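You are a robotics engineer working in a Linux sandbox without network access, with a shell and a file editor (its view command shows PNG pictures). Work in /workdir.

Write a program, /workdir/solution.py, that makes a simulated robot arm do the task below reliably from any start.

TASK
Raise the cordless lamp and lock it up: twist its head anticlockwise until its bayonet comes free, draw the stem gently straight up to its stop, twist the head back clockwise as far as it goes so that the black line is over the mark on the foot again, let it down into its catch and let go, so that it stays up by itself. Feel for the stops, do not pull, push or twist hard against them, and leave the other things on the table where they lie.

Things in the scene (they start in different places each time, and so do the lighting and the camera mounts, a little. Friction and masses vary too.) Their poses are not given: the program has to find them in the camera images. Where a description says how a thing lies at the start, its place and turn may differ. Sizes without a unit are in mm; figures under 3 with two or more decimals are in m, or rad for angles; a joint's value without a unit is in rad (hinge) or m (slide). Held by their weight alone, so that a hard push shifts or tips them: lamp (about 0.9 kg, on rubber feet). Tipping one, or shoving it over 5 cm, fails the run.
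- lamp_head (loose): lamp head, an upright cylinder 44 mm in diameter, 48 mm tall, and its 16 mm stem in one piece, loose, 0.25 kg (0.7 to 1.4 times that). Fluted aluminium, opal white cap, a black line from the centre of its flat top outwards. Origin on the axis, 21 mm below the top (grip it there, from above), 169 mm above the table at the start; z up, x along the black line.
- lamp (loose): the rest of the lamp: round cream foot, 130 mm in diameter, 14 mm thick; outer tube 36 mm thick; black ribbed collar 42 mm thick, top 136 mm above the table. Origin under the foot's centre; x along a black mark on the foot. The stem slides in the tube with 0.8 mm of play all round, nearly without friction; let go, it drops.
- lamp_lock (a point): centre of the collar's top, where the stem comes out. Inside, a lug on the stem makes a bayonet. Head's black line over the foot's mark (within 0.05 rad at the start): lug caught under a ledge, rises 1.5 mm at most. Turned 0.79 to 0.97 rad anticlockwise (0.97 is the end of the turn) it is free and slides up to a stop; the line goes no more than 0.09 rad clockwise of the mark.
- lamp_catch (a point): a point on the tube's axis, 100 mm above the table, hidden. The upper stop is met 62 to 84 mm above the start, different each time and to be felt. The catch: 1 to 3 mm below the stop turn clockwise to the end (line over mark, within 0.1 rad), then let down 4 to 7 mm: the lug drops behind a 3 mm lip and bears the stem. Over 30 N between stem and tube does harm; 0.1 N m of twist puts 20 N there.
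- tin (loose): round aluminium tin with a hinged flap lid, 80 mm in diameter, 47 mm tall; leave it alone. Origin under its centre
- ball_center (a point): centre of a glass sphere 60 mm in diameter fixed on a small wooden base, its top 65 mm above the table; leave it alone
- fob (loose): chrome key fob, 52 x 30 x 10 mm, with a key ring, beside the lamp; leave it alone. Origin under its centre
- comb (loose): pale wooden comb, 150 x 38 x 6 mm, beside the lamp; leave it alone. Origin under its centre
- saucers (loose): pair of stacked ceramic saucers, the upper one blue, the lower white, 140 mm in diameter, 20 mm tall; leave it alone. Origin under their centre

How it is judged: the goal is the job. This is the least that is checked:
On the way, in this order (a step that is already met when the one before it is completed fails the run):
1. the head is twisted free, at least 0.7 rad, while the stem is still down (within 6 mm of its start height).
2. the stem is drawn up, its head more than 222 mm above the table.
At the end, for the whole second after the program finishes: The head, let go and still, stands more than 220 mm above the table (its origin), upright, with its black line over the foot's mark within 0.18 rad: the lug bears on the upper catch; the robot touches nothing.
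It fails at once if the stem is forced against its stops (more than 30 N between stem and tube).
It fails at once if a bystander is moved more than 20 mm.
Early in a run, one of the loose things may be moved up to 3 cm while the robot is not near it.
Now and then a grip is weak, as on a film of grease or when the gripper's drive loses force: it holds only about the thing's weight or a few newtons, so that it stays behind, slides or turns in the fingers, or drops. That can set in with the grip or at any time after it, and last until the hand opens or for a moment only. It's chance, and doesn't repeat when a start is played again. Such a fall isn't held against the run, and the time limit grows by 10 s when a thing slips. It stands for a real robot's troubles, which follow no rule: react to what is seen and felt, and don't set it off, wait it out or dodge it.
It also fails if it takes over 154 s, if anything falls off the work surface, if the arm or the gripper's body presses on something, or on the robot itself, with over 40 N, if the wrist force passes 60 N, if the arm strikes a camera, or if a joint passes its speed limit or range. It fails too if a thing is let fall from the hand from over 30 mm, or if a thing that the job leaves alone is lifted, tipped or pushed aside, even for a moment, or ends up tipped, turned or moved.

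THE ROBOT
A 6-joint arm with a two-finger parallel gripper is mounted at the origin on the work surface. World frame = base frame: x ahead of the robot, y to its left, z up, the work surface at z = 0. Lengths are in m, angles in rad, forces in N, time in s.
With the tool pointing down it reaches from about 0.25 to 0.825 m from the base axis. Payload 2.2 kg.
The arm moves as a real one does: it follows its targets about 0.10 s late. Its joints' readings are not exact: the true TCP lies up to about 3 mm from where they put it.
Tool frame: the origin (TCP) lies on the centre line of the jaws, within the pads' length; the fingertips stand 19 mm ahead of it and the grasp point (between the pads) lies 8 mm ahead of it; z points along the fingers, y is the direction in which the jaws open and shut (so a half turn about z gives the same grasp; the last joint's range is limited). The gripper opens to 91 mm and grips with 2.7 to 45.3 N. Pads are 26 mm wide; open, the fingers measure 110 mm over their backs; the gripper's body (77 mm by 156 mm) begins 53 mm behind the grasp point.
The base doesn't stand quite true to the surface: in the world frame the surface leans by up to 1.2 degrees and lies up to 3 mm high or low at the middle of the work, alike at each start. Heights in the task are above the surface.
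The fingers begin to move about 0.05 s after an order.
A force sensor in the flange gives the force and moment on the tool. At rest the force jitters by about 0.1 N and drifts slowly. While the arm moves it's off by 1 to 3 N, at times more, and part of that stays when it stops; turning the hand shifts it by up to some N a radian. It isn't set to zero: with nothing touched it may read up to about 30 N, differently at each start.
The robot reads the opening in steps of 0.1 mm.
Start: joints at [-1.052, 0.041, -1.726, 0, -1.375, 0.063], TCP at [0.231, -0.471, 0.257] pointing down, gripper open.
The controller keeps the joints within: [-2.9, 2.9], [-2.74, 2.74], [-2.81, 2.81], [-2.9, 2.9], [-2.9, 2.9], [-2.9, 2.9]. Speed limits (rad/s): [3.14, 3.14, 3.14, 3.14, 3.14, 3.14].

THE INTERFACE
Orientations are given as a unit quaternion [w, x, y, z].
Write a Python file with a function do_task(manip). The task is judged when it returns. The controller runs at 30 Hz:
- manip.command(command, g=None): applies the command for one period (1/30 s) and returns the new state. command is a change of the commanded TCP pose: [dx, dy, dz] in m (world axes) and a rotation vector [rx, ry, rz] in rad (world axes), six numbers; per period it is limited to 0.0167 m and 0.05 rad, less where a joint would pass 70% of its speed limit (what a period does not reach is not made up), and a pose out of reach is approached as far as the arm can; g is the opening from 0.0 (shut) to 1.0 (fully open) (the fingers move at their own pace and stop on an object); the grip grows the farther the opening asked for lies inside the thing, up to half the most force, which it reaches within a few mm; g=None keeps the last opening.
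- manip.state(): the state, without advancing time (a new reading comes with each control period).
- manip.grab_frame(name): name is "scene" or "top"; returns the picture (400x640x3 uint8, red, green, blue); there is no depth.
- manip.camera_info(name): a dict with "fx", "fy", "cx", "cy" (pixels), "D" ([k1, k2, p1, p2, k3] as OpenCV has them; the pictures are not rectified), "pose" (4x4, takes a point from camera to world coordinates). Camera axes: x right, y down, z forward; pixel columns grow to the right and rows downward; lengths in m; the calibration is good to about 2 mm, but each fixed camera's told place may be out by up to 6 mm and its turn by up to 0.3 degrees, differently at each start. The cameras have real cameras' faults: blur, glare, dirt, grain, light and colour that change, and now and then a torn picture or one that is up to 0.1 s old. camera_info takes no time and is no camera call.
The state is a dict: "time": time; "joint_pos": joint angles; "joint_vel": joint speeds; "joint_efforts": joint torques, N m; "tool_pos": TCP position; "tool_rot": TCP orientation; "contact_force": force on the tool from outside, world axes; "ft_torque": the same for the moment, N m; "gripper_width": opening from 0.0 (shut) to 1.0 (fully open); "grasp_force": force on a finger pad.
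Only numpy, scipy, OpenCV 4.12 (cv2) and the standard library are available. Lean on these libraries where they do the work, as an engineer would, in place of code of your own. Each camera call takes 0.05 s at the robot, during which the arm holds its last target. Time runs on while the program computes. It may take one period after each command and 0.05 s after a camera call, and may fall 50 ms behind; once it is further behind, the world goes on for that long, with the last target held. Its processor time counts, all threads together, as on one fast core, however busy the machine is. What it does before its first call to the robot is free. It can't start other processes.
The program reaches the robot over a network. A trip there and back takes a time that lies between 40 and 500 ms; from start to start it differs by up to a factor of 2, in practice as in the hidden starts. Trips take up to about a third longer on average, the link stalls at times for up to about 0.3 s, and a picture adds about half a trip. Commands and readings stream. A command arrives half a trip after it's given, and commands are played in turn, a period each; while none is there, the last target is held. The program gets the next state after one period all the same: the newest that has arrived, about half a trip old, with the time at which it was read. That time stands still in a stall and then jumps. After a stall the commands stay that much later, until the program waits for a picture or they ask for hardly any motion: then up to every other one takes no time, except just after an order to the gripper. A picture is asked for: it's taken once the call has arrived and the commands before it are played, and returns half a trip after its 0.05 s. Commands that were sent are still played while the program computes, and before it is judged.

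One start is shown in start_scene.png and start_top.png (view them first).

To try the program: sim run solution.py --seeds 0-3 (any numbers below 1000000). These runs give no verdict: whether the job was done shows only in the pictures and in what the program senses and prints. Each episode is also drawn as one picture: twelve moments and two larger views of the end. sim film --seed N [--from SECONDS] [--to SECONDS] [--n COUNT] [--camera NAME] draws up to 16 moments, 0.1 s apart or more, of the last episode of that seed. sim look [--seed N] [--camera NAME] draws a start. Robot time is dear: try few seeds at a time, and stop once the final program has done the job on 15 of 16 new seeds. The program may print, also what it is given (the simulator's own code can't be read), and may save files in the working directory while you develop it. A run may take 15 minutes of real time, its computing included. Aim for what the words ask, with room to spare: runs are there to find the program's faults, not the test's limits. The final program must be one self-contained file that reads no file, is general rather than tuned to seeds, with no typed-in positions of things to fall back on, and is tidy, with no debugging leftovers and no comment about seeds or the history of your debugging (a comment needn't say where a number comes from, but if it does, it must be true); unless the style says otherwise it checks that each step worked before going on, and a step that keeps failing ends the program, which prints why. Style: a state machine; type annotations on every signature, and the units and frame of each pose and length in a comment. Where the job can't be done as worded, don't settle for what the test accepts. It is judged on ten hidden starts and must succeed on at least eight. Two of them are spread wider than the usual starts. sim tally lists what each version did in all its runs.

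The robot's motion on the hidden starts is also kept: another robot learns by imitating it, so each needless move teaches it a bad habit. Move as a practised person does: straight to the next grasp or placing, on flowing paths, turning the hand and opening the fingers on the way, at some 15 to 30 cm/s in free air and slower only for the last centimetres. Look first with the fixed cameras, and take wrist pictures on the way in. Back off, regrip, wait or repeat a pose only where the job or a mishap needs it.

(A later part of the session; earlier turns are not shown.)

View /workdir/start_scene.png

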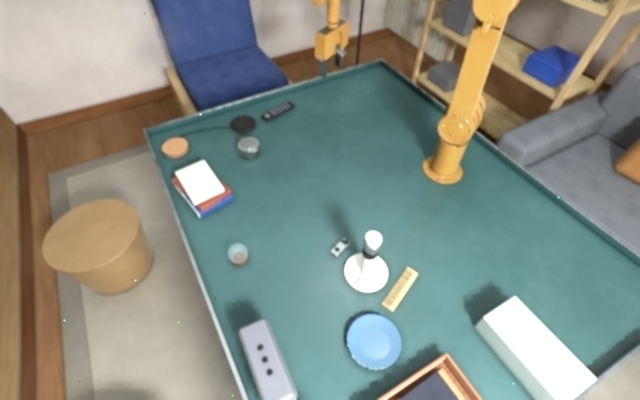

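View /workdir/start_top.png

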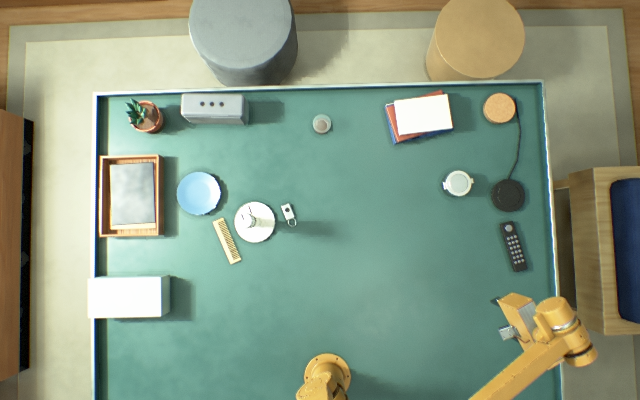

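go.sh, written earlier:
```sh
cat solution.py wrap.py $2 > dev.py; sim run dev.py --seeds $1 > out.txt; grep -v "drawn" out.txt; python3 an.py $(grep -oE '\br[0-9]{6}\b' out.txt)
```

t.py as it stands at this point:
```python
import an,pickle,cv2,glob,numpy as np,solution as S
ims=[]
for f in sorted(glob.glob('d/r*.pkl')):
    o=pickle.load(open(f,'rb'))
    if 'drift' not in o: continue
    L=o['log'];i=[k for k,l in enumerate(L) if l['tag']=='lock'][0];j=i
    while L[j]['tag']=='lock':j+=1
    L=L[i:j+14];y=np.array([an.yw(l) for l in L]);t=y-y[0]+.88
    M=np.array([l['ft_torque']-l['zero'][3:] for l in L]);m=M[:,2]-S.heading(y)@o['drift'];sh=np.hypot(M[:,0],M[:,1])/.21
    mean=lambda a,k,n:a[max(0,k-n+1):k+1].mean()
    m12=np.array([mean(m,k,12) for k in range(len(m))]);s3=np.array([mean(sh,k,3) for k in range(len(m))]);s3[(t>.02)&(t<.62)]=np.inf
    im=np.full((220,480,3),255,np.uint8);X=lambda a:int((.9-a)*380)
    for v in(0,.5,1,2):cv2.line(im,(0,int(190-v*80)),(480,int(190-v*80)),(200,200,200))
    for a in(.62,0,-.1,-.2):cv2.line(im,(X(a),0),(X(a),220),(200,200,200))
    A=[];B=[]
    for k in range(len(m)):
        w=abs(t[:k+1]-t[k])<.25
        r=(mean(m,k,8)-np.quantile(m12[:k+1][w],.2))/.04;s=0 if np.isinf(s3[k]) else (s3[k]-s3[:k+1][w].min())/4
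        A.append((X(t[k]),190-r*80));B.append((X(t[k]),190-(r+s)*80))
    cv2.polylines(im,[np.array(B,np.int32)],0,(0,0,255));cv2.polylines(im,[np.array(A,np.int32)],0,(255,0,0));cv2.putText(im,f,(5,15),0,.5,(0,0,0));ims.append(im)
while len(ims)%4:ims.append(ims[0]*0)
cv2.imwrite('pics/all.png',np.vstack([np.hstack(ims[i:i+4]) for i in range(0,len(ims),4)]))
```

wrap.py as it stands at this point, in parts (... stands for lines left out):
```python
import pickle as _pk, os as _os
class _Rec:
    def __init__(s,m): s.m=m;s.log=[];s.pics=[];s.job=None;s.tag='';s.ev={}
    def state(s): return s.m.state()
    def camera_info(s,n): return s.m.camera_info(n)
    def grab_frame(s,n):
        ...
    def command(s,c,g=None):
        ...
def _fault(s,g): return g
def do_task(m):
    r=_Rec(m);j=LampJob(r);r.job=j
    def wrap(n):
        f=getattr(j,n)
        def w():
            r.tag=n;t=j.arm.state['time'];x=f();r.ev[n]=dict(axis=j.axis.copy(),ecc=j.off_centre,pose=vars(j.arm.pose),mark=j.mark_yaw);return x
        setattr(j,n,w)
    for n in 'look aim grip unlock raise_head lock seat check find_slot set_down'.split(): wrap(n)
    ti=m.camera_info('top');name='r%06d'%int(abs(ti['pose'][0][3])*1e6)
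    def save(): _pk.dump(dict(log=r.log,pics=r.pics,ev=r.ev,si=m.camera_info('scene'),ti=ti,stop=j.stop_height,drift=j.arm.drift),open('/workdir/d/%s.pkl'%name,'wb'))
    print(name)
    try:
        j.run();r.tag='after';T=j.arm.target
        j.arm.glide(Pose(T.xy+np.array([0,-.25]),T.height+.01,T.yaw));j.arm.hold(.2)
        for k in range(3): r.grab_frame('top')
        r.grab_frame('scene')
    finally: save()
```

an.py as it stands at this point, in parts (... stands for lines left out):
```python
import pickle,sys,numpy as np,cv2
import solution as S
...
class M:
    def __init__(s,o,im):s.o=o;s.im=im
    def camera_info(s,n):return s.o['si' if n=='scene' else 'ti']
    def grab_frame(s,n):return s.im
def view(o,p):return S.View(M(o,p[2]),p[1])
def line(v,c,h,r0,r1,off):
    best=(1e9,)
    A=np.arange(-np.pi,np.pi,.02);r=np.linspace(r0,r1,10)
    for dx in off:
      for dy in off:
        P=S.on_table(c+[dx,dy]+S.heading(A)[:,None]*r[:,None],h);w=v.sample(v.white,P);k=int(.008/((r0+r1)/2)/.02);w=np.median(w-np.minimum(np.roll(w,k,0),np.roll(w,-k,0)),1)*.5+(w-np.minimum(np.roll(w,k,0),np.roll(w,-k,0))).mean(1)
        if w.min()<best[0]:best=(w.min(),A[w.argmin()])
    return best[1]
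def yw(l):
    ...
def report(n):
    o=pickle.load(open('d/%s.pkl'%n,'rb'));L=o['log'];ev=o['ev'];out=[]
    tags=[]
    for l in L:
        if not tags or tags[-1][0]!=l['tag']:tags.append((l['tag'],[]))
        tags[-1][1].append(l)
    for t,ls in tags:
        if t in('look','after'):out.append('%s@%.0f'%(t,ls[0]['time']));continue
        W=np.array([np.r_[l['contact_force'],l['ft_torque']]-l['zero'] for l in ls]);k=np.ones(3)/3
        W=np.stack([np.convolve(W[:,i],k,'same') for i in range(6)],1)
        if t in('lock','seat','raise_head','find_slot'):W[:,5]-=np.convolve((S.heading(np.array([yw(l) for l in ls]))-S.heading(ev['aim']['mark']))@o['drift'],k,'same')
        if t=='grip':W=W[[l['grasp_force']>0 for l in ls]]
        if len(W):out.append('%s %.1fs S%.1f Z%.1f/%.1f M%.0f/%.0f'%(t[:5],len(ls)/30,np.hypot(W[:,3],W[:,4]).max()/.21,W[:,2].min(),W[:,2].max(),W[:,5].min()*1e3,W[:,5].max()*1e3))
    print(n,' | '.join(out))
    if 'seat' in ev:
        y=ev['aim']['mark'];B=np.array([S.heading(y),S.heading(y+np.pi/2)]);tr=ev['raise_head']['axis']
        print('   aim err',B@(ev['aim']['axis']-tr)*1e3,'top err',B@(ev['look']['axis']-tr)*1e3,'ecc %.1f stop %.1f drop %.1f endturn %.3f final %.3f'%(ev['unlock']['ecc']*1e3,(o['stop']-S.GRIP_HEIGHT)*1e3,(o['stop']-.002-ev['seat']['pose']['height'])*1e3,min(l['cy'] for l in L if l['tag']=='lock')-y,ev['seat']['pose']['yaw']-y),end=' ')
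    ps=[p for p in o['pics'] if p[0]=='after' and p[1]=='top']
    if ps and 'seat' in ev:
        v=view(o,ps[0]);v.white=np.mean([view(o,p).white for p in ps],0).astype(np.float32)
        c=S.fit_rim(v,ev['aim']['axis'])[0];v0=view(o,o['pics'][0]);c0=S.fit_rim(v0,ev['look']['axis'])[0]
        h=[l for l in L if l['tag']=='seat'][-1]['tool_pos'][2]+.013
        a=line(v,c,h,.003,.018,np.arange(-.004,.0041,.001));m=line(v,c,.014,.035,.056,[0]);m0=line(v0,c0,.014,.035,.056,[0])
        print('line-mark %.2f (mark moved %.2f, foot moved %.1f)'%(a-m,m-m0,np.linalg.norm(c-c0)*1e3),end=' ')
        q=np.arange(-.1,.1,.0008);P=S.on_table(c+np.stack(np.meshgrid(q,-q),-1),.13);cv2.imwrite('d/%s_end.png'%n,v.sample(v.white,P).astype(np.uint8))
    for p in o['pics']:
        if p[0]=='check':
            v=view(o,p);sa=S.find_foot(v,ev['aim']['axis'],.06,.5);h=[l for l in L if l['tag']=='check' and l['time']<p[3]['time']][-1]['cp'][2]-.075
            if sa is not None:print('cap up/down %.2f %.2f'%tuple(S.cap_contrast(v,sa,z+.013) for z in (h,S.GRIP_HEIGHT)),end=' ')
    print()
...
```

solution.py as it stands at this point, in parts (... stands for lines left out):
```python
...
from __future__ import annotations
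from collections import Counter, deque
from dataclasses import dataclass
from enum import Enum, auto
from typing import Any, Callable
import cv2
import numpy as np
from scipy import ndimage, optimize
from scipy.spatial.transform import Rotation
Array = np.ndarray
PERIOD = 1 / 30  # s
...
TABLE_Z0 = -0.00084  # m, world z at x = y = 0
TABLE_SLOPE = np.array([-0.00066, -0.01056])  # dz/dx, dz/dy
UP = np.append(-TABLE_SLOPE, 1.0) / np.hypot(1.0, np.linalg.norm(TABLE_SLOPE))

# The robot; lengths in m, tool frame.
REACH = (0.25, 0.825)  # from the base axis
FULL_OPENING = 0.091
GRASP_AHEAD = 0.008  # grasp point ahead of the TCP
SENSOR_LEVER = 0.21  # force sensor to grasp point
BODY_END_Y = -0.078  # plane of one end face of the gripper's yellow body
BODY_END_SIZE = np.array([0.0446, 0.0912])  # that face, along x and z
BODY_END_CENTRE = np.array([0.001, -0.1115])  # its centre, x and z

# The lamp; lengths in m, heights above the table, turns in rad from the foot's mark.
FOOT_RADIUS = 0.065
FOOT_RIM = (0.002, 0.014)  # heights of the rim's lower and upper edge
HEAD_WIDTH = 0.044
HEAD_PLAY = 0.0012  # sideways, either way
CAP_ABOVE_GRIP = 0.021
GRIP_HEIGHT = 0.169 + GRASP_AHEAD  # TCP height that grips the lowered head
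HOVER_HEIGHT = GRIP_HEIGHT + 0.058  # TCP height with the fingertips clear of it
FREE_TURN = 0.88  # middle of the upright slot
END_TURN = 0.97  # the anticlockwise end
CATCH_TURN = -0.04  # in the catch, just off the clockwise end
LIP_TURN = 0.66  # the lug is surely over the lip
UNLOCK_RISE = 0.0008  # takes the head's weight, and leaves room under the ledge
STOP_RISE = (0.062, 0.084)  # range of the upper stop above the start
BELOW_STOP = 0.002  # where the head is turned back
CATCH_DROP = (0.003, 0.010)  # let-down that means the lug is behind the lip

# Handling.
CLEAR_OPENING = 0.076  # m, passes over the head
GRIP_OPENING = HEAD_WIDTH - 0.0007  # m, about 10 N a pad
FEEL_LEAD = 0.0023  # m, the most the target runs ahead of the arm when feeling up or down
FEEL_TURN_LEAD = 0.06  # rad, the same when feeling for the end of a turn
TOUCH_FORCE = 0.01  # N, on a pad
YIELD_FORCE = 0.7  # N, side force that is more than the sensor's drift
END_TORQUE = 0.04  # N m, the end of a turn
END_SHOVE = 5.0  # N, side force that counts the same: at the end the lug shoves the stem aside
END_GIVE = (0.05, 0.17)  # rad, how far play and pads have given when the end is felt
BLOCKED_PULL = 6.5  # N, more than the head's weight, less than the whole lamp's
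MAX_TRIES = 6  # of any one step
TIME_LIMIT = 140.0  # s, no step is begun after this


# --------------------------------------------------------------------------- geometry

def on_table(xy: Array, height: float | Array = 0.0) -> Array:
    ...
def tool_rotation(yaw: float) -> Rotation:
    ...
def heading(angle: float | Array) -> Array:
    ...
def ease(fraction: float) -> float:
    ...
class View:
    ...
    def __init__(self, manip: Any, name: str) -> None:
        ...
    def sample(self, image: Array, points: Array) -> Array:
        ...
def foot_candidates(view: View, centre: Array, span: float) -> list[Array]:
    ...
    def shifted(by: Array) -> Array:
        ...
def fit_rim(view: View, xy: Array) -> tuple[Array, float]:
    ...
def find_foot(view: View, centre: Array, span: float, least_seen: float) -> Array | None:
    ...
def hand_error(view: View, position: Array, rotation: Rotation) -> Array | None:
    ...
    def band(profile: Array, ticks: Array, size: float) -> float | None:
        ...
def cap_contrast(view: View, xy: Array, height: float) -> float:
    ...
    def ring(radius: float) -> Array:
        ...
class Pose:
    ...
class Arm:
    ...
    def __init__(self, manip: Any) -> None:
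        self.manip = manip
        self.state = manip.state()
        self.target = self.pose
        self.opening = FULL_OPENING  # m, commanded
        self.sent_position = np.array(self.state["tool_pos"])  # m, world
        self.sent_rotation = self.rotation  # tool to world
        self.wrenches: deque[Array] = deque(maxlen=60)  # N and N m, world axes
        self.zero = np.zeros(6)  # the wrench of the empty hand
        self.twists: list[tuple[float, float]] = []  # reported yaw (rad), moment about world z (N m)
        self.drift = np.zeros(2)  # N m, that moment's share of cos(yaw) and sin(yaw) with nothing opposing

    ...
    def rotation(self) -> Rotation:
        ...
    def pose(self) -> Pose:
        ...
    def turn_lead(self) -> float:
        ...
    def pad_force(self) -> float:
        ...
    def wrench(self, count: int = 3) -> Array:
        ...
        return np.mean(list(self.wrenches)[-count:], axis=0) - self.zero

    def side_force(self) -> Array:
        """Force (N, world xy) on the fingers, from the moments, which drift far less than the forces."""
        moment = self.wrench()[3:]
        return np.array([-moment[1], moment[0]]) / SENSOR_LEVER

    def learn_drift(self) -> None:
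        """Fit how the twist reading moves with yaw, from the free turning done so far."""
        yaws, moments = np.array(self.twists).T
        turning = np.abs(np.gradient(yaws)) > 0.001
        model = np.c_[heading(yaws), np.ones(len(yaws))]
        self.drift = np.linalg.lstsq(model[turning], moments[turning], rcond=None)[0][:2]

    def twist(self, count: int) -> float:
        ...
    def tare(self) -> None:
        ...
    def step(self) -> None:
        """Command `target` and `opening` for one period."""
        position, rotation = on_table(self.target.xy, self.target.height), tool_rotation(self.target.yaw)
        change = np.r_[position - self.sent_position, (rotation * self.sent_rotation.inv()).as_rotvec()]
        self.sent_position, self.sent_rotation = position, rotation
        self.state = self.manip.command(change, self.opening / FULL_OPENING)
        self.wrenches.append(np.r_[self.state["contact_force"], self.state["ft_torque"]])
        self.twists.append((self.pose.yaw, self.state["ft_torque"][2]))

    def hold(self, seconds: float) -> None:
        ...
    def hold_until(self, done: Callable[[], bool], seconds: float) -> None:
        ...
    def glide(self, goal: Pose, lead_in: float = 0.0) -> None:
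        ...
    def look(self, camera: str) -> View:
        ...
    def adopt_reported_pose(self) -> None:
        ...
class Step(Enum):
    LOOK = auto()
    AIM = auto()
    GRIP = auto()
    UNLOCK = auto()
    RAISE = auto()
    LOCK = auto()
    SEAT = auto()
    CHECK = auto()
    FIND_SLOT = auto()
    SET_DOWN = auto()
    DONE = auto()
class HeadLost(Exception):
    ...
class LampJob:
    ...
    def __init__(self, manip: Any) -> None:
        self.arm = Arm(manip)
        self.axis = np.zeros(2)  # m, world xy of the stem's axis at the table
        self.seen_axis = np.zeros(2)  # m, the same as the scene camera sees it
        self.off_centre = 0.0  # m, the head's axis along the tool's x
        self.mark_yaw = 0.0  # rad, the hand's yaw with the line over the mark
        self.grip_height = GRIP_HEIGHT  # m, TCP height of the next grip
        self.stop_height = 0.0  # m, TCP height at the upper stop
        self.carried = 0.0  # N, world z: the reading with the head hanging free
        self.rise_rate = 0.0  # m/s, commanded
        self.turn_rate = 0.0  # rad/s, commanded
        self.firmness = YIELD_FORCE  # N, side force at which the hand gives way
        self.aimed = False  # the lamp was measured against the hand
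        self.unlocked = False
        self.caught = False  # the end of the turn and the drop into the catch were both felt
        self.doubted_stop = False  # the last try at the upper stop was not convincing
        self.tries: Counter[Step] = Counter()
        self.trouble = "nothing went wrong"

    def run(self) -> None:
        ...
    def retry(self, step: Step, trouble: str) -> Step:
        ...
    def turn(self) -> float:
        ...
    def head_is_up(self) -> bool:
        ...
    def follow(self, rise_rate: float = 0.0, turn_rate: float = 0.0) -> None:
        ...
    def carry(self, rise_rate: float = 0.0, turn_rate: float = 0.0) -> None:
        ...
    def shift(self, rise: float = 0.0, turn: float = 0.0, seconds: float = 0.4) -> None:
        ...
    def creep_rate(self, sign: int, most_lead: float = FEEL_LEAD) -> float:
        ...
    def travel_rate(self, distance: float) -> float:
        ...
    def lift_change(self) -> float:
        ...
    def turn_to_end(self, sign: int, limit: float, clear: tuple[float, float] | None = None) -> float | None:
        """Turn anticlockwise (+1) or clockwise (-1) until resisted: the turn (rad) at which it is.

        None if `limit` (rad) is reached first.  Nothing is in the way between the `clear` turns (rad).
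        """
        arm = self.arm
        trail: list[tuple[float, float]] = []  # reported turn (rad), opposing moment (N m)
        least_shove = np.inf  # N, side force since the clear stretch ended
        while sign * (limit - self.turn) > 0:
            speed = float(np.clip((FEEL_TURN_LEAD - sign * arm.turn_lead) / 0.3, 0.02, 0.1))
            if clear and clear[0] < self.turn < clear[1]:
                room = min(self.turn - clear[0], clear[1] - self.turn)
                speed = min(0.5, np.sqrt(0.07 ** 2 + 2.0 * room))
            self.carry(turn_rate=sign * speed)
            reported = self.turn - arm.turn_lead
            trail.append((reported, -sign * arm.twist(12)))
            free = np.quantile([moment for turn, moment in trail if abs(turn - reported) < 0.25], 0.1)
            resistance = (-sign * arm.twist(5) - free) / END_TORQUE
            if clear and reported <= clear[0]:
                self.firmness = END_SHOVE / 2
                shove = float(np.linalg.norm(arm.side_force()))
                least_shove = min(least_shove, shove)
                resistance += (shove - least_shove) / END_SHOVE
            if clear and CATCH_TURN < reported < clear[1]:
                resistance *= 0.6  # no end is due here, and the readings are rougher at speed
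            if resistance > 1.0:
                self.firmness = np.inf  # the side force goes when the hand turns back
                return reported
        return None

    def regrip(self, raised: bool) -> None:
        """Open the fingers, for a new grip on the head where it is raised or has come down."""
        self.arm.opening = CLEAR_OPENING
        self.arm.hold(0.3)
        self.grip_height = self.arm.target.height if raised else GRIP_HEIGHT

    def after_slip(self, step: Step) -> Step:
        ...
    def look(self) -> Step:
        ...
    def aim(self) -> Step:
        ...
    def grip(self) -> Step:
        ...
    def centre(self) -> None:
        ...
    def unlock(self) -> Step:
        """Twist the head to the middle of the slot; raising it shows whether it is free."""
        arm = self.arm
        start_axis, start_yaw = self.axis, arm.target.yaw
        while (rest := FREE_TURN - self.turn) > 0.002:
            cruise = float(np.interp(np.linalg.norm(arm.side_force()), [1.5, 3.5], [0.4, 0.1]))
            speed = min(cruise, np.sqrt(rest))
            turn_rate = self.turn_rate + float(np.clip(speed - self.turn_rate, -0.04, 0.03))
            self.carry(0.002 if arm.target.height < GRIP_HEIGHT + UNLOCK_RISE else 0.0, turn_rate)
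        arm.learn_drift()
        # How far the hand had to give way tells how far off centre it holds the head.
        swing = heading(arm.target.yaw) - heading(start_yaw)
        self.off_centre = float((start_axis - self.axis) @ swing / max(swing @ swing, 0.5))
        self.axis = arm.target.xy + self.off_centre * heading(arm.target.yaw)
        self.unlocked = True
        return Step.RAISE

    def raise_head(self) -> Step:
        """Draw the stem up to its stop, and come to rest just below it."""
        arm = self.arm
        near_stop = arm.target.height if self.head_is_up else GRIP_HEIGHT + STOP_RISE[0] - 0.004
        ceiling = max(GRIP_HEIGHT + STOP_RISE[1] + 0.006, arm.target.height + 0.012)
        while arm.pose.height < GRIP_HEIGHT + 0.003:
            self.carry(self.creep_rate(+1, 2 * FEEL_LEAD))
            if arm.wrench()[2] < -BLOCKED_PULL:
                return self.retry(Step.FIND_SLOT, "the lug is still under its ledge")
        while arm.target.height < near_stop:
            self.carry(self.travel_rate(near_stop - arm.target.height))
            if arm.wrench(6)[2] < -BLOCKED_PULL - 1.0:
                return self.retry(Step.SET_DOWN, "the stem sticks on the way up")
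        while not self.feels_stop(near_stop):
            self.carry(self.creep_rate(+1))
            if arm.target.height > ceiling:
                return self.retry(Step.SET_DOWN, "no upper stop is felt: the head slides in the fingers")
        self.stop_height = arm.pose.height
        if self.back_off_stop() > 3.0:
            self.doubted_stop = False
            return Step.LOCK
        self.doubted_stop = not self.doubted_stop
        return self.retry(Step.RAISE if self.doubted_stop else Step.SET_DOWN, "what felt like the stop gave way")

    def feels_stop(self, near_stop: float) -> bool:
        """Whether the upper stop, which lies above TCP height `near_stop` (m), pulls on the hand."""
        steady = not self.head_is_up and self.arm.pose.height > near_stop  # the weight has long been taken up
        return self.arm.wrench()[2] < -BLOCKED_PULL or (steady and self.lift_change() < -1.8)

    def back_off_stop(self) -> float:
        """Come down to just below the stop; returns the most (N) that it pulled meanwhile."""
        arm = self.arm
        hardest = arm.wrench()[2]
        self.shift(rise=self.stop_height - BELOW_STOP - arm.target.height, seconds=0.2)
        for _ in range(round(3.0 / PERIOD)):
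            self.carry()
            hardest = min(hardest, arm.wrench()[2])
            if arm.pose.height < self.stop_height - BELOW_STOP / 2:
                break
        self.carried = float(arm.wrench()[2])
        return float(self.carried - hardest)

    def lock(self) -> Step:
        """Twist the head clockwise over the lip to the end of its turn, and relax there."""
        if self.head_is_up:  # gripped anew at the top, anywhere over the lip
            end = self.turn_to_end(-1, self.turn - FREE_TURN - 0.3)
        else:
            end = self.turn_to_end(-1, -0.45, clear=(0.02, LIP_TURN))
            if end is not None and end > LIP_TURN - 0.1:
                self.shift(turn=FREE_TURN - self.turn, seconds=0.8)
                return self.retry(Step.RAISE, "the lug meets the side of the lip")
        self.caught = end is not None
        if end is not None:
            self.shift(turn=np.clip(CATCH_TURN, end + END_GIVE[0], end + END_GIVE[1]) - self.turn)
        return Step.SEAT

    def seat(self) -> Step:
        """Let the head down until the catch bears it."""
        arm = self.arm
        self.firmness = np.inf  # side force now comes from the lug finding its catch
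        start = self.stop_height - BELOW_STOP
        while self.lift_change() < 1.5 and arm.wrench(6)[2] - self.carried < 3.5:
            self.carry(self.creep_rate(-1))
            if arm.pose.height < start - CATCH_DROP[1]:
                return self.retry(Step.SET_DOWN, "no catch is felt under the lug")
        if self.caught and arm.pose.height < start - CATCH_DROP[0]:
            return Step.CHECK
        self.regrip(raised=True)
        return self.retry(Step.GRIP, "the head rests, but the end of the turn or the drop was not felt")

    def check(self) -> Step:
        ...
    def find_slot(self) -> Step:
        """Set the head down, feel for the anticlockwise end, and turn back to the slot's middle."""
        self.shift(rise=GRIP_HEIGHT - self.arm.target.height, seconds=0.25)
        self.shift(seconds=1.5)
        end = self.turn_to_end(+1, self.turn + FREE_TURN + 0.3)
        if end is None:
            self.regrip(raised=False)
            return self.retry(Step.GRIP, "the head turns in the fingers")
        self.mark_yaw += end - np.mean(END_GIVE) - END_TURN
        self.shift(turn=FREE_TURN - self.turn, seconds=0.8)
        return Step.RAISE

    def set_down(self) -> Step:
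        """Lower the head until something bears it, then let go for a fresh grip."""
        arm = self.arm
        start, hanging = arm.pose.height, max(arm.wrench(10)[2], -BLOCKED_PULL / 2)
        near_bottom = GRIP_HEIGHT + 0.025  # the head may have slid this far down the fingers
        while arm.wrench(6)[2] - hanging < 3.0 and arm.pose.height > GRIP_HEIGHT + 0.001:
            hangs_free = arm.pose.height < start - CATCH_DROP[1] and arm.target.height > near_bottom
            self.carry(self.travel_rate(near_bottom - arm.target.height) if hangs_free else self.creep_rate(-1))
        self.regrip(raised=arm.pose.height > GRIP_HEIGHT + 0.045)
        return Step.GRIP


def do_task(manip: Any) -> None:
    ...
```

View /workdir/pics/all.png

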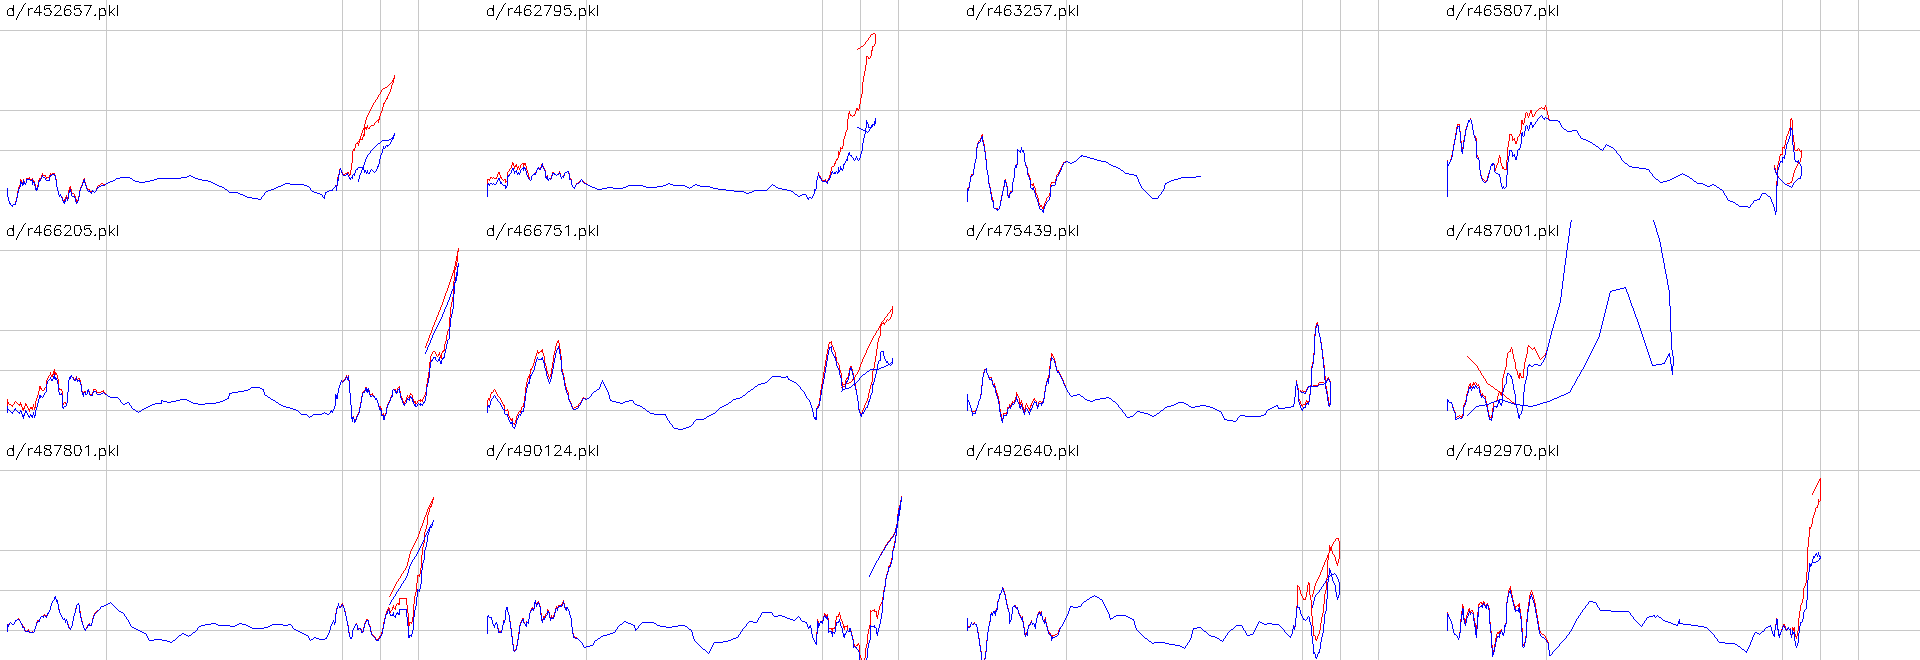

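```bash
cd /workdir; python3 - <<'E'
s=open('t.py').read()
s=s.replace("    cv2.polylines(im,[np.array(B","    e=np.array([l['joint_efforts'][5] for l in L]);e0=np.median(e[40:90]);cv2.polylines(im,[np.array([(X(t[k]),190-(mean(e,k,3)-e0)/.04*80) for k in range(len(e))],np.int32)],0,(0,140,0),2);cv2.putText(im,'%.3f'%e0,(200,15),0,.5,(0,0,0))\n    cv2.polylines(im,[np.array(B")
open('t.py','w').write(s)
E
python3 t.py
```

View /workdir/pics/all.png

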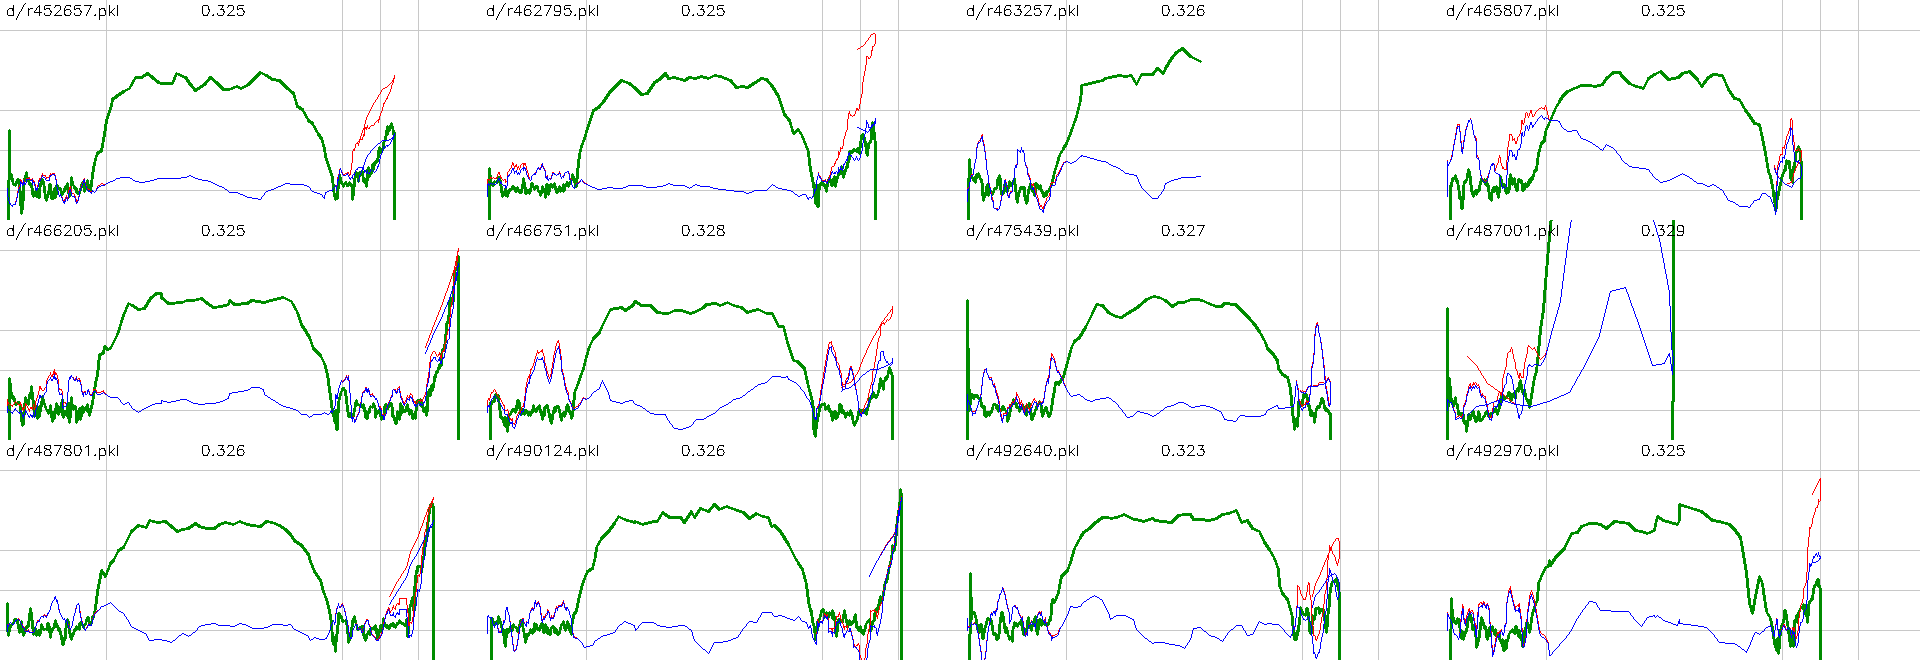

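```bash
cd /workdir; cat > t.py <<'E'
import an,pickle,cv2,glob,numpy as np,solution as S
for f in sorted(glob.glob('d/r*.pkl')):
    o=pickle.load(open(f,'rb'));out=[]
    for tag in('unlock','lock'):
        L=[l for l in o['log'] if l['tag']==tag][20:(170 if tag=='lock' else 999)]
        v=np.array([l['joint_vel'][5] for l in L]);e=np.array([l['joint_efforts'][5] for l in L])*np.sign(np.median(v));v=abs(v);k=v>.02
        r=e-.13*v
        out.append('%s fit %s med %.3f sd %.4f'%(tag,np.polyfit(v[k],e[k],1).round(3).tolist(),np.median(r[k]),r[k].std()))
    print(f,*out)
L=[l for l in o['log'] if l['tag']=='lock'][:45]
print([(round(l['joint_vel'][5],3).item(),round(l['joint_efforts'][5],3).item()) for l in L])
E
python3 t.py
```

```text
d/r452657.pkl unlock fit [0.103, 0.329] med 0.319 sd 0.0049 lock fit [0.125, 0.317] med 0.316 sd 0.0062
d/r455844.pkl unlock fit [0.092, 0.333] med 0.318 sd 0.0052 lock fit [0.123, 0.318] med 0.317 sd 0.0055
d/r462795.pkl unlock fit [0.026, 0.356] med 0.316 sd 0.0103 lock fit [0.124, 0.317] med 0.316 sd 0.0051
d/r463257.pkl unlock fit [0.099, 0.331] med 0.320 sd 0.0051 lock fit [0.146, 0.317] med 0.318 sd 0.0046
d/r465807.pkl unlock fit [0.105, 0.33] med 0.324 sd 0.0075 lock fit [0.125, 0.318] med 0.316 sd 0.0060
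d/r466205.pkl unlock fit [0.098, 0.331] med 0.319 sd 0.0049 lock fit [0.126, 0.318] med 0.317 sd 0.0055
d/r466751.pkl unlock fit [0.108, 0.326] med 0.318 sd 0.0047 lock fit [0.124, 0.318] med 0.318 sd 0.0053
d/r467268.pkl unlock fit [0.1, 0.331] med 0.319 sd 0.0052 lock fit [0.123, 0.319] med 0.318 sd 0.0054
d/r473372.pkl unlock fit [0.109, 0.328] med 0.321 sd 0.0048 lock fit [0.158, 0.319] med 0.319 sd 0.0057
d/r475439.pkl unlock fit [0.108, 0.333] med 0.327 sd 0.0093 lock fit [0.121, 0.318] med 0.316 sd 0.0053
d/r480297.pkl unlock fit [0.12, 0.328] med 0.326 sd 0.0069 lock fit [0.122, 0.318] med 0.317 sd 0.0060
d/r487001.pkl unlock fit [0.089, 0.337] med 0.321 sd 0.0061 lock fit [0.419, 0.297] med 0.324 sd 0.1257
d/r487801.pkl unlock fit [0.111, 0.325] med 0.319 sd 0.0053 lock fit [0.121, 0.318] med 0.316 sd 0.0059
d/r490124.pkl unlock fit [0.096, 0.332] med 0.319 sd 0.0065 lock fit [0.131, 0.317] med 0.318 sd 0.0047
d/r492640.pkl unlock fit [0.067, 0.344] med 0.320 sd 0.0056 lock fit [0.125, 0.317] med 0.316 sd 0.0057
d/r492970.pkl unlock fit [0.079, 0.337] med 0.317 sd 0.0071 lock fit [0.127, 0.317] med 0.317 sd 0.0054
[(-0.001, -0.22), (0.0, -0.229), (0.0, -0.234), (-0.0, -0.242), (-0.001, -0.243), (0.0, -0.252), (0.0, -0.251), (0.0, -0.266), (-0.0, -0.271), (0.001, -0.276), (-0.0, -0.291), (-0.0, -0.288), (-0.0, -0.302), (-0.0, -0.309), (0.0, -0.311), (0.001, -0.314), (-0.001, -0.292), (0.0, -0.193), (0.001, 0.059), (0.076, 0.362), (0.096, 0.331), (0.103, 0.331), (0.104, 0.331), (0.105, 0.333), (0.104, 0.326), (0.106, 0.327), (0.103, 0.341), (0.09, 0.321), (0.073, 0.329), (0.057, 0.314), (0.049, 0.325), (0.035, 0.324), (0.026, 0.323), (0.024, 0.322), (0.024, 0.329), (0.022, 0.319), (0.022, 0.323), (0.021, 0.328), (0.022, 0.311), (0.028, 0.326), (0.04, 0.331), (0.055, 0.316), (0.07, 0.329), (0.079, 0.328), (0.087, 0.338)]
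```

```bash
cd /workdir; python3 - <<'E'
s=open('solution.py').read()
def rep(a,b):
    global s
    assert s.count(a)==1,a
    s=s.replace(a,b)
def between(a,b,new):
    global s
    i=s.index(a);j=s.index(b,i);s=s[:i]+new+s[j:]
between("        self.twists: list","\n    @property","        self.wrist_efforts: deque[float] = deque(maxlen=5)  # N m, last joint, anticlockwise, less its drag\n")
between("    def learn_drift","    def tare",'''    def twist(self) -> float:
        """Anticlockwise torque (N m) of the last joint, which is steadier than the sensor's.

        While the joint turns this is its dry friction plus whatever opposes the hand.
        """
        return float(np.mean(self.wrist_efforts))

''')
rep("""        self.twists.append((self.pose.yaw, self.state["ft_torque"][2]))
""","""        self.wrist_efforts.append(WRIST_DRAG * self.state["joint_vel"][5] - self.state["joint_efforts"][5])
""")
rep("BODY_END_Y =","WRIST_DRAG = 0.125  # N m s/rad, viscous friction of the last joint\nBODY_END_Y =")
between("        trail: list","    def regrip",'''        while sign * (limit - self.turn) > 0:
            reported = self.turn - arm.turn_lead
            is_clear = clear is not None and clear[0] < reported < clear[1]
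            resistance = (sign * arm.twist() - self.wrist_friction) / (2 * END_TORQUE if is_clear else END_TORQUE)
            if resistance > 1.0:
                self.firmness = np.inf  # the lug's shove on the stem goes when the hand turns back
                return reported
            self.firmness = YIELD_FORCE if is_clear else END_SHOVE
            speed = float(np.clip((FEEL_TURN_LEAD - sign * arm.turn_lead) / 0.3, 0.0, 0.1))
            speed = max(speed * float(np.interp(resistance, [0.35, 0.8], [1.0, 0.4])), 0.025)
            if clear is not None and clear[0] < self.turn < clear[1] and (is_clear or resistance < 0.5):
                room = self.turn - clear[0] if sign < 0 else clear[1] - self.turn
                speed = min(0.5, abs(self.turn_rate) + 1.0 * PERIOD, np.sqrt(0.07 ** 2 + 2.0 * room))
            self.carry(turn_rate=sign * speed)
        return None

''')
rep("END_TORQUE = 0.04 ","END_TORQUE = 0.025 ")
rep("END_SHOVE = 5.0  # N, side force that counts the same: at the end the lug shoves the stem aside","END_SHOVE = 3.0  # N, side force to expect from the lug as it meets the end of a turn")
rep("LIP_TURN = 0.66","LIP_TURN = 0.58")
rep("end > LIP_TURN - 0.1","end > FREE_TURN / 2")
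rep("        arm.learn_drift()\n","""            if self.turn - arm.turn_lead > 0.1:
                twists.append(arm.twist())
        self.wrist_friction = float(np.quantile(twists, 0.2))
""")
rep("        start_axis, start_yaw = self.axis, arm.target.yaw\n","        start_axis, start_yaw = self.axis, arm.target.yaw\n        twists: list[float] = []  # N m, with the head turning freely\n")
rep("        self.rise_rate = 0.0  # m/s","        self.wrist_friction = 0.0  # N m, dry friction of the last joint, felt while unlocking\n        self.rise_rate = 0.0  # m/s")
rep("        self.doubted_stop = False  # the last try at the upper stop was not convincing\n","")
rep("        near_stop = arm.target.height if self.head_is_up else GRIP_HEIGHT + STOP_RISE[0] - 0.004\n",
"""        from_bottom = arm.target.height < GRIP_HEIGHT + STOP_RISE[0] / 2
        near_stop = GRIP_HEIGHT + STOP_RISE[0] - 0.004 if from_bottom else arm.target.height
""")
rep("""        while not self.feels_stop(near_stop):
            self.carry(self.creep_rate(+1))
""","""        while arm.wrench()[2] > -BLOCKED_PULL:
            # A slight new pull is enough once the head has been rising steadily.
            if from_bottom and arm.pose.height > near_stop and self.lift_change() < -1.8:
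                break
            self.carry(self.creep_rate(+1))
""")
between("            self.doubted_stop = False\n","    def back_off_stop","""            return Step.LOCK
        return self.retry(Step.RAISE, "what felt like the upper stop gave way")

""")
rep("BLOCKED_PULL = 6.5","BLOCKED_PULL = 7.0")
rep("""        while self.lift_change() < 1.5 and arm.wrench(6)[2] - self.carried < 3.5:
            self.carry(self.creep_rate(-1))
""","""        while arm.wrench(6)[2] - self.carried < 2.7:
            if arm.pose.height < start - CATCH_DROP[0] and self.lift_change() > 1.5:
                break
            self.carry(self.creep_rate(-1))
""")
rep("self.shift(rise=GRIP_HEIGHT - self.arm.target.height, seconds=0.25)","self.shift(rise=GRIP_HEIGHT + UNLOCK_RISE - self.arm.target.height, seconds=0.25)")
rep("max(arm.wrench(10)[2], -BLOCKED_PULL / 2)","float(np.clip(arm.wrench(10)[2], -HEAD_WEIGHT[1], -HEAD_WEIGHT[0]))")
rep("HEAD_PLAY =","HEAD_WEIGHT = (1.7, 3.5)  # N, least and most\nHEAD_PLAY =")
open('solution.py','w').write(s)
s=open('wrap.py').read()
rep("drift=j.arm.drift","fric=j.wrist_friction")
open('wrap.py','w').write(s)
s=open('an.py').read()
between("        if t in('lock','seat','raise_head'","        if t=='grip':W=","""        v=np.array([l['joint_vel'][5] for l in ls]);e=np.array([l['joint_efforts'][5] for l in ls]);W[:,5]=np.convolve(np.maximum(abs(e-.125*v)-.317,0)*np.sign(e),k,'same')
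""")
rep("M%.0f/%.0f","T%.0f/%.0f")
rep("a=line(v,c,h,.003,.018,np.arange(-.004,.0041,.001));m=line(v,c,.014,.035,.056,[0]);m0=line(v0,c0,.014,.035,.056,[0])","m0=line(v0,c0,.014,.035,.056,[0],0,1.2);m=line(v,c,.014,.035,.056,[0],m0,.4);a=line(v,c,h,.002,.017,np.arange(-.006,.0061,.00075),m,.8)")
rep("def line(v,c,h,r0,r1,off):","def line(v,c,h,r0,r1,off,a0,da):")
between("    A=np.arange(-np.pi","    return best","""    A=a0+np.arange(-da,da,.02);r=np.linspace(r0,r1,10);n=S.heading(A+np.pi/2)[:,None]*.005
    for dx in off:
      for dy in off:
        Q=c+[dx,dy]+S.heading(A)[:,None]*r[:,None];g=lambda q:v.sample(v.white,S.on_table(q,h))
        w=(g(Q)-np.minimum(g(Q+n),g(Q-n))).mean(1)
        if w.min()<best[0]:best=(w.min(),A[w.argmin()])
""")
open('an.py','w').write(s)
E
echo F4; bash go.sh 14 f4.py; echo F5; bash go.sh 15 f5.py; bash go.sh 9,12
```

```text
F4
seed 14: ran (56.18 s)
  peaks : {'wrist_N': 11.06, 'joint_speed': 0.27}
    r487001
    25.0 s: the lug meets the side of the lip; next RAISE
    The head is up and rests in its catch.
1 run
r487001 look@1 | grip 4.2s S0.9 Z-0.0/1.0 T-26/-12 | unloc 2.7s S1.5 Z0.4/1.7 T-32/-0 | raise 12.7s S2.0 Z-10.7/1.5 T-83/44 | lock 0.8s S0.5 Z-2.2/-1.3 T0/42 | raise 7.7s S1.4 Z-10.5/-1.3 T-23/0 | lock 11.5s S1.8 Z-3.5/-1.6 T0/68 | seat 3.3s S1.3 Z-2.9/-0.4 T-32/71 | check 1.4s S2.1 Z-0.8/6.4 T-6/0 | after@50
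   aim err [-0.3 -0.1] top err [-6.9  0.6] ecc 0.5 stop 72.5 drop 5.4 endturn -0.287 final -0.082 line-mark 0.08 (mark moved 0.10, foot moved 2.0) cap up/down 0.73 -0.01 
F5
seed 15: ran (64.44 s, 0.09 s of it while the program computed)
  peaks : {'wrist_N': 11.46, 'joint_speed': 0.27}
    r463257
    fault on 28.2667
    28.9 s: the raised head slipped out of the fingers; next CHECK
    31.2 s: the head may not be in its catch; next GRIP
    The head is up and rests in its catch.
1 run
r463257 look@1 | grip 4.3s S0.0 Z-0.2/-0.2 T-4/-2 | unloc 2.7s S0.3 Z-0.5/0.9 T-19/0 | raise 11.6s S1.4 Z-11.7/1.9 T-78/64 | lock 5.4s S0.5 Z-4.2/-1.1 T0/15 | check 1.4s S0.5 Z-1.0/1.0 T0/17 | grip 5.2s S0.4 Z-0.3/0.3 T-45/-26 | raise 5.9s S3.4 Z-12.4/0.4 T-70/79 | lock 10.2s S2.1 Z-4.9/-2.5 T0/55 | seat 3.4s S2.1 Z-4.5/-1.3 T-28/62 | check 1.4s S2.8 Z-1.8/5.7 T-16/0 | after@58
   aim err [-0.4 -0.6] top err [-3.9  0.2] ecc 0.0 stop 74.3 drop 5.2 endturn -0.471 final -0.264 line-mark 0.02 (mark moved 0.02, foot moved 1.4) cap up/down 0.89 -0.00 cap up/down 1.02 0.13 
seed 9: ran (59.99 s, 0.06 s of it while the program computed)
  peaks : {'wrist_N': 10.89, 'joint_speed': 0.23}
    r466205
    21.9 s: the lug meets the side of the lip; next RAISE
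    28.3 s: the lug meets the side of the lip; next RAISE
    33.0 s: the lug meets the side of the lip; next RAISE
    The head is up and rests in its catch.
seed 12: ran (46.53 s)
  peaks : {'wrist_N': 11.52, 'joint_speed': 0.27}
    r475439
    The head is up and rests in its catch.
2 run
r466205 look@1 | grip 4.2s S0.5 Z-0.1/0.1 T0/0 | unloc 3.8s S5.0 Z-0.1/2.6 T-23/0 | raise 8.5s S4.8 Z-10.6/1.1 T-64/47 | lock 1.2s S0.5 Z-2.3/-1.2 T0/37 | raise 5.0s S1.9 Z-10.6/-1.3 T-78/0 | lock 1.4s S1.4 Z-2.4/-1.1 T-26/48 | raise 3.9s S3.1 Z-9.4/-1.4 T-8/61 | lock 0.8s S2.2 Z-2.6/-1.2 T0/70 | raise 4.0s S5.0 Z-10.1/-1.1 T-77/0 | lock 10.6s S4.9 Z-2.9/-0.9 T0/36 | seat 3.5s S4.8 Z-2.3/0.1 T-44/34 | check 1.4s S1.4 Z-0.7/6.8 T-61/-22 | after@53
   aim err [-1.4  0. ] top err [0.8 5.8] ecc -2.3 stop 63.5 drop 5.4 endturn -0.216 final -0.040 line-mark 0.06 (mark moved -0.06, foot moved 4.9) cap up/down 0.69 0.09 
r475439 look@0 | grip 4.0s S0.1 Z0.0/0.0 T-19/-12 | unloc 3.6s S5.0 Z-4.2/2.3 T-27/0 | raise 14.0s S1.1 Z-12.6/-2.1 T-79/71 | lock 9.5s S3.3 Z-4.4/-2.2 T0/61 | seat 3.1s S3.2 Z-4.2/-0.9 T-12/69 | check 1.4s S2.0 Z-1.8/5.4 T-12/0 | after@41
   aim err [2.1 0.2] top err [-2.1  1.8] ecc -2.4 stop 81.7 drop 5.2 endturn -0.215 final -0.040 line-mark 0.02 (mark moved 0.00, foot moved 1.0) cap up/down 0.39 0.08
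```

```bash
cd /workdir; python3 - <<'E'
s=open('solution.py').read()
def rep(a,b):
    global s
    assert s.count(a)==1,a
    s=s.replace(a,b)
rep("float(np.mean(self.wrist_efforts))","float(np.median(self.wrist_efforts))")
rep("""            if resistance > 1.0:
""","""            if sign * (reported - start) < 0.025:
                resistance = 0.0  # the joint takes more to start than to keep turning
            if resistance > 1.0:
""")
rep("        while sign * (limit - self.turn) > 0:\n","        start = self.turn\n        while sign * (limit - self.turn) > 0:\n")
open('solution.py','w').write(s)
E
echo F4; bash go.sh 14 f4.py; python3 pl.py r487001 22 60; cp pics/pl.png pics/pl1.png; bash go.sh 9,17,18
```

View /workdir/pics/pl1.png

```text
F4
seed 14: ran (60.05 s, 0.05 s of it while the program computed)
  peaks : {'wrist_N': 11.01, 'joint_speed': 0.27}
    r487001
    29.4 s: the lug meets the side of the lip; next RAISE
    The head is up and rests in its catch.
1 run
r487001 look@1 | grip 4.2s S0.9 Z-0.0/1.0 T-26/-12 | unloc 2.7s S1.5 Z0.4/1.7 T-32/-0 | raise 12.7s S2.0 Z-10.7/1.5 T-83/44 | lock 5.3s S2.6 Z-2.8/-1.1 T0/93 | raise 7.4s S2.2 Z-10.9/-0.8 T-10/0 | lock 11.3s S1.9 Z-3.3/-0.8 T-10/57 | seat 3.2s S1.9 Z-3.0/-0.4 T-31/59 | check 1.4s S2.7 Z-0.7/5.7 T-9/0 | after@54
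   aim err [-0.2 -0.1] top err [-6.8  0.6] ecc 0.5 stop 72.5 drop 5.4 endturn -0.277 final -0.072 line-mark 0.04 (mark moved 0.14, foot moved 1.6) cap up/down 0.90 -0.07 
seed 9: ran (44.64 s)
  peaks : {'wrist_N': 10.89, 'joint_speed': 0.26}
    r466205
    The head is up and rests in its catch.
seed 17: ran (48.24 s)
  peaks : {'wrist_N': 10.23, 'joint_speed': 0.25}
    r493866
    The head is up and rests in its catch.
seed 18: ran (40.32 s)
  peaks : {'wrist_N': 10.52, 'joint_speed': 0.27}
    r476495
    The head is up and rests in its catch.
3 run
r466205 look@1 | grip 4.2s S0.5 Z-0.1/0.1 T0/0 | unloc 3.8s S5.0 Z-0.1/2.6 T-23/0 | raise 8.5s S4.8 Z-10.6/1.1 T-64/47 | lock 12.1s S4.3 Z-3.0/-1.2 T0/53 | seat 2.8s S5.1 Z-2.5/0.1 T-36/64 | check 1.4s S1.6 Z-0.1/6.1 T-30/-10 | after@38
   aim err [ 1.4 -0.2] top err [3.6 5.5] ecc -2.3 stop 63.3 drop 5.2 endturn -0.300 final -0.100 line-mark -0.06 (mark moved 0.00, foot moved 1.1) cap up/down 0.73 0.16 
r493866 look@1 | grip 4.3s S0.1 Z0.1/0.2 T-27/-17 | unloc 2.7s S0.5 Z0.1/2.2 T-32/0 | raise 14.5s S1.4 Z-8.7/2.1 T-66/77 | lock 10.6s S2.9 Z-1.6/0.2 T0/26 | seat 3.0s S3.2 Z-0.9/1.4 T-26/26 | check 1.4s S1.5 Z0.1/8.1 T-13/0 | after@42
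   aim err [0.1 0. ] top err [-11.4   1.4] ecc 0.0 stop 78.3 drop 5.2 endturn -0.217 final -0.040 line-mark 0.16 (mark moved 0.00, foot moved 1.7) cap up/down 0.60 0.05 
r476495 look@0 | grip 4.0s S0.4 Z-0.1/0.2 T-24/-14 | unloc 2.7s S0.6 Z-0.6/0.7 T-32/0 | raise 10.6s S2.8 Z-10.6/1.7 T-2/0 | lock 8.5s S4.0 Z-2.9/-1.0 T0/36 | seat 3.1s S4.1 Z-2.6/0.3 T-72/16 | check 1.4s S1.5 Z-0.9/6.6 T0/23 | after@35
   aim err [-0.2 -0. ] top err [-2.5  3.3] ecc 0.0 stop 73.2 drop 5.3 endturn -0.149 final -0.039 line-mark -0.06 (mark moved 0.00, foot moved 2.1) cap up/down 0.90 -0.04
```

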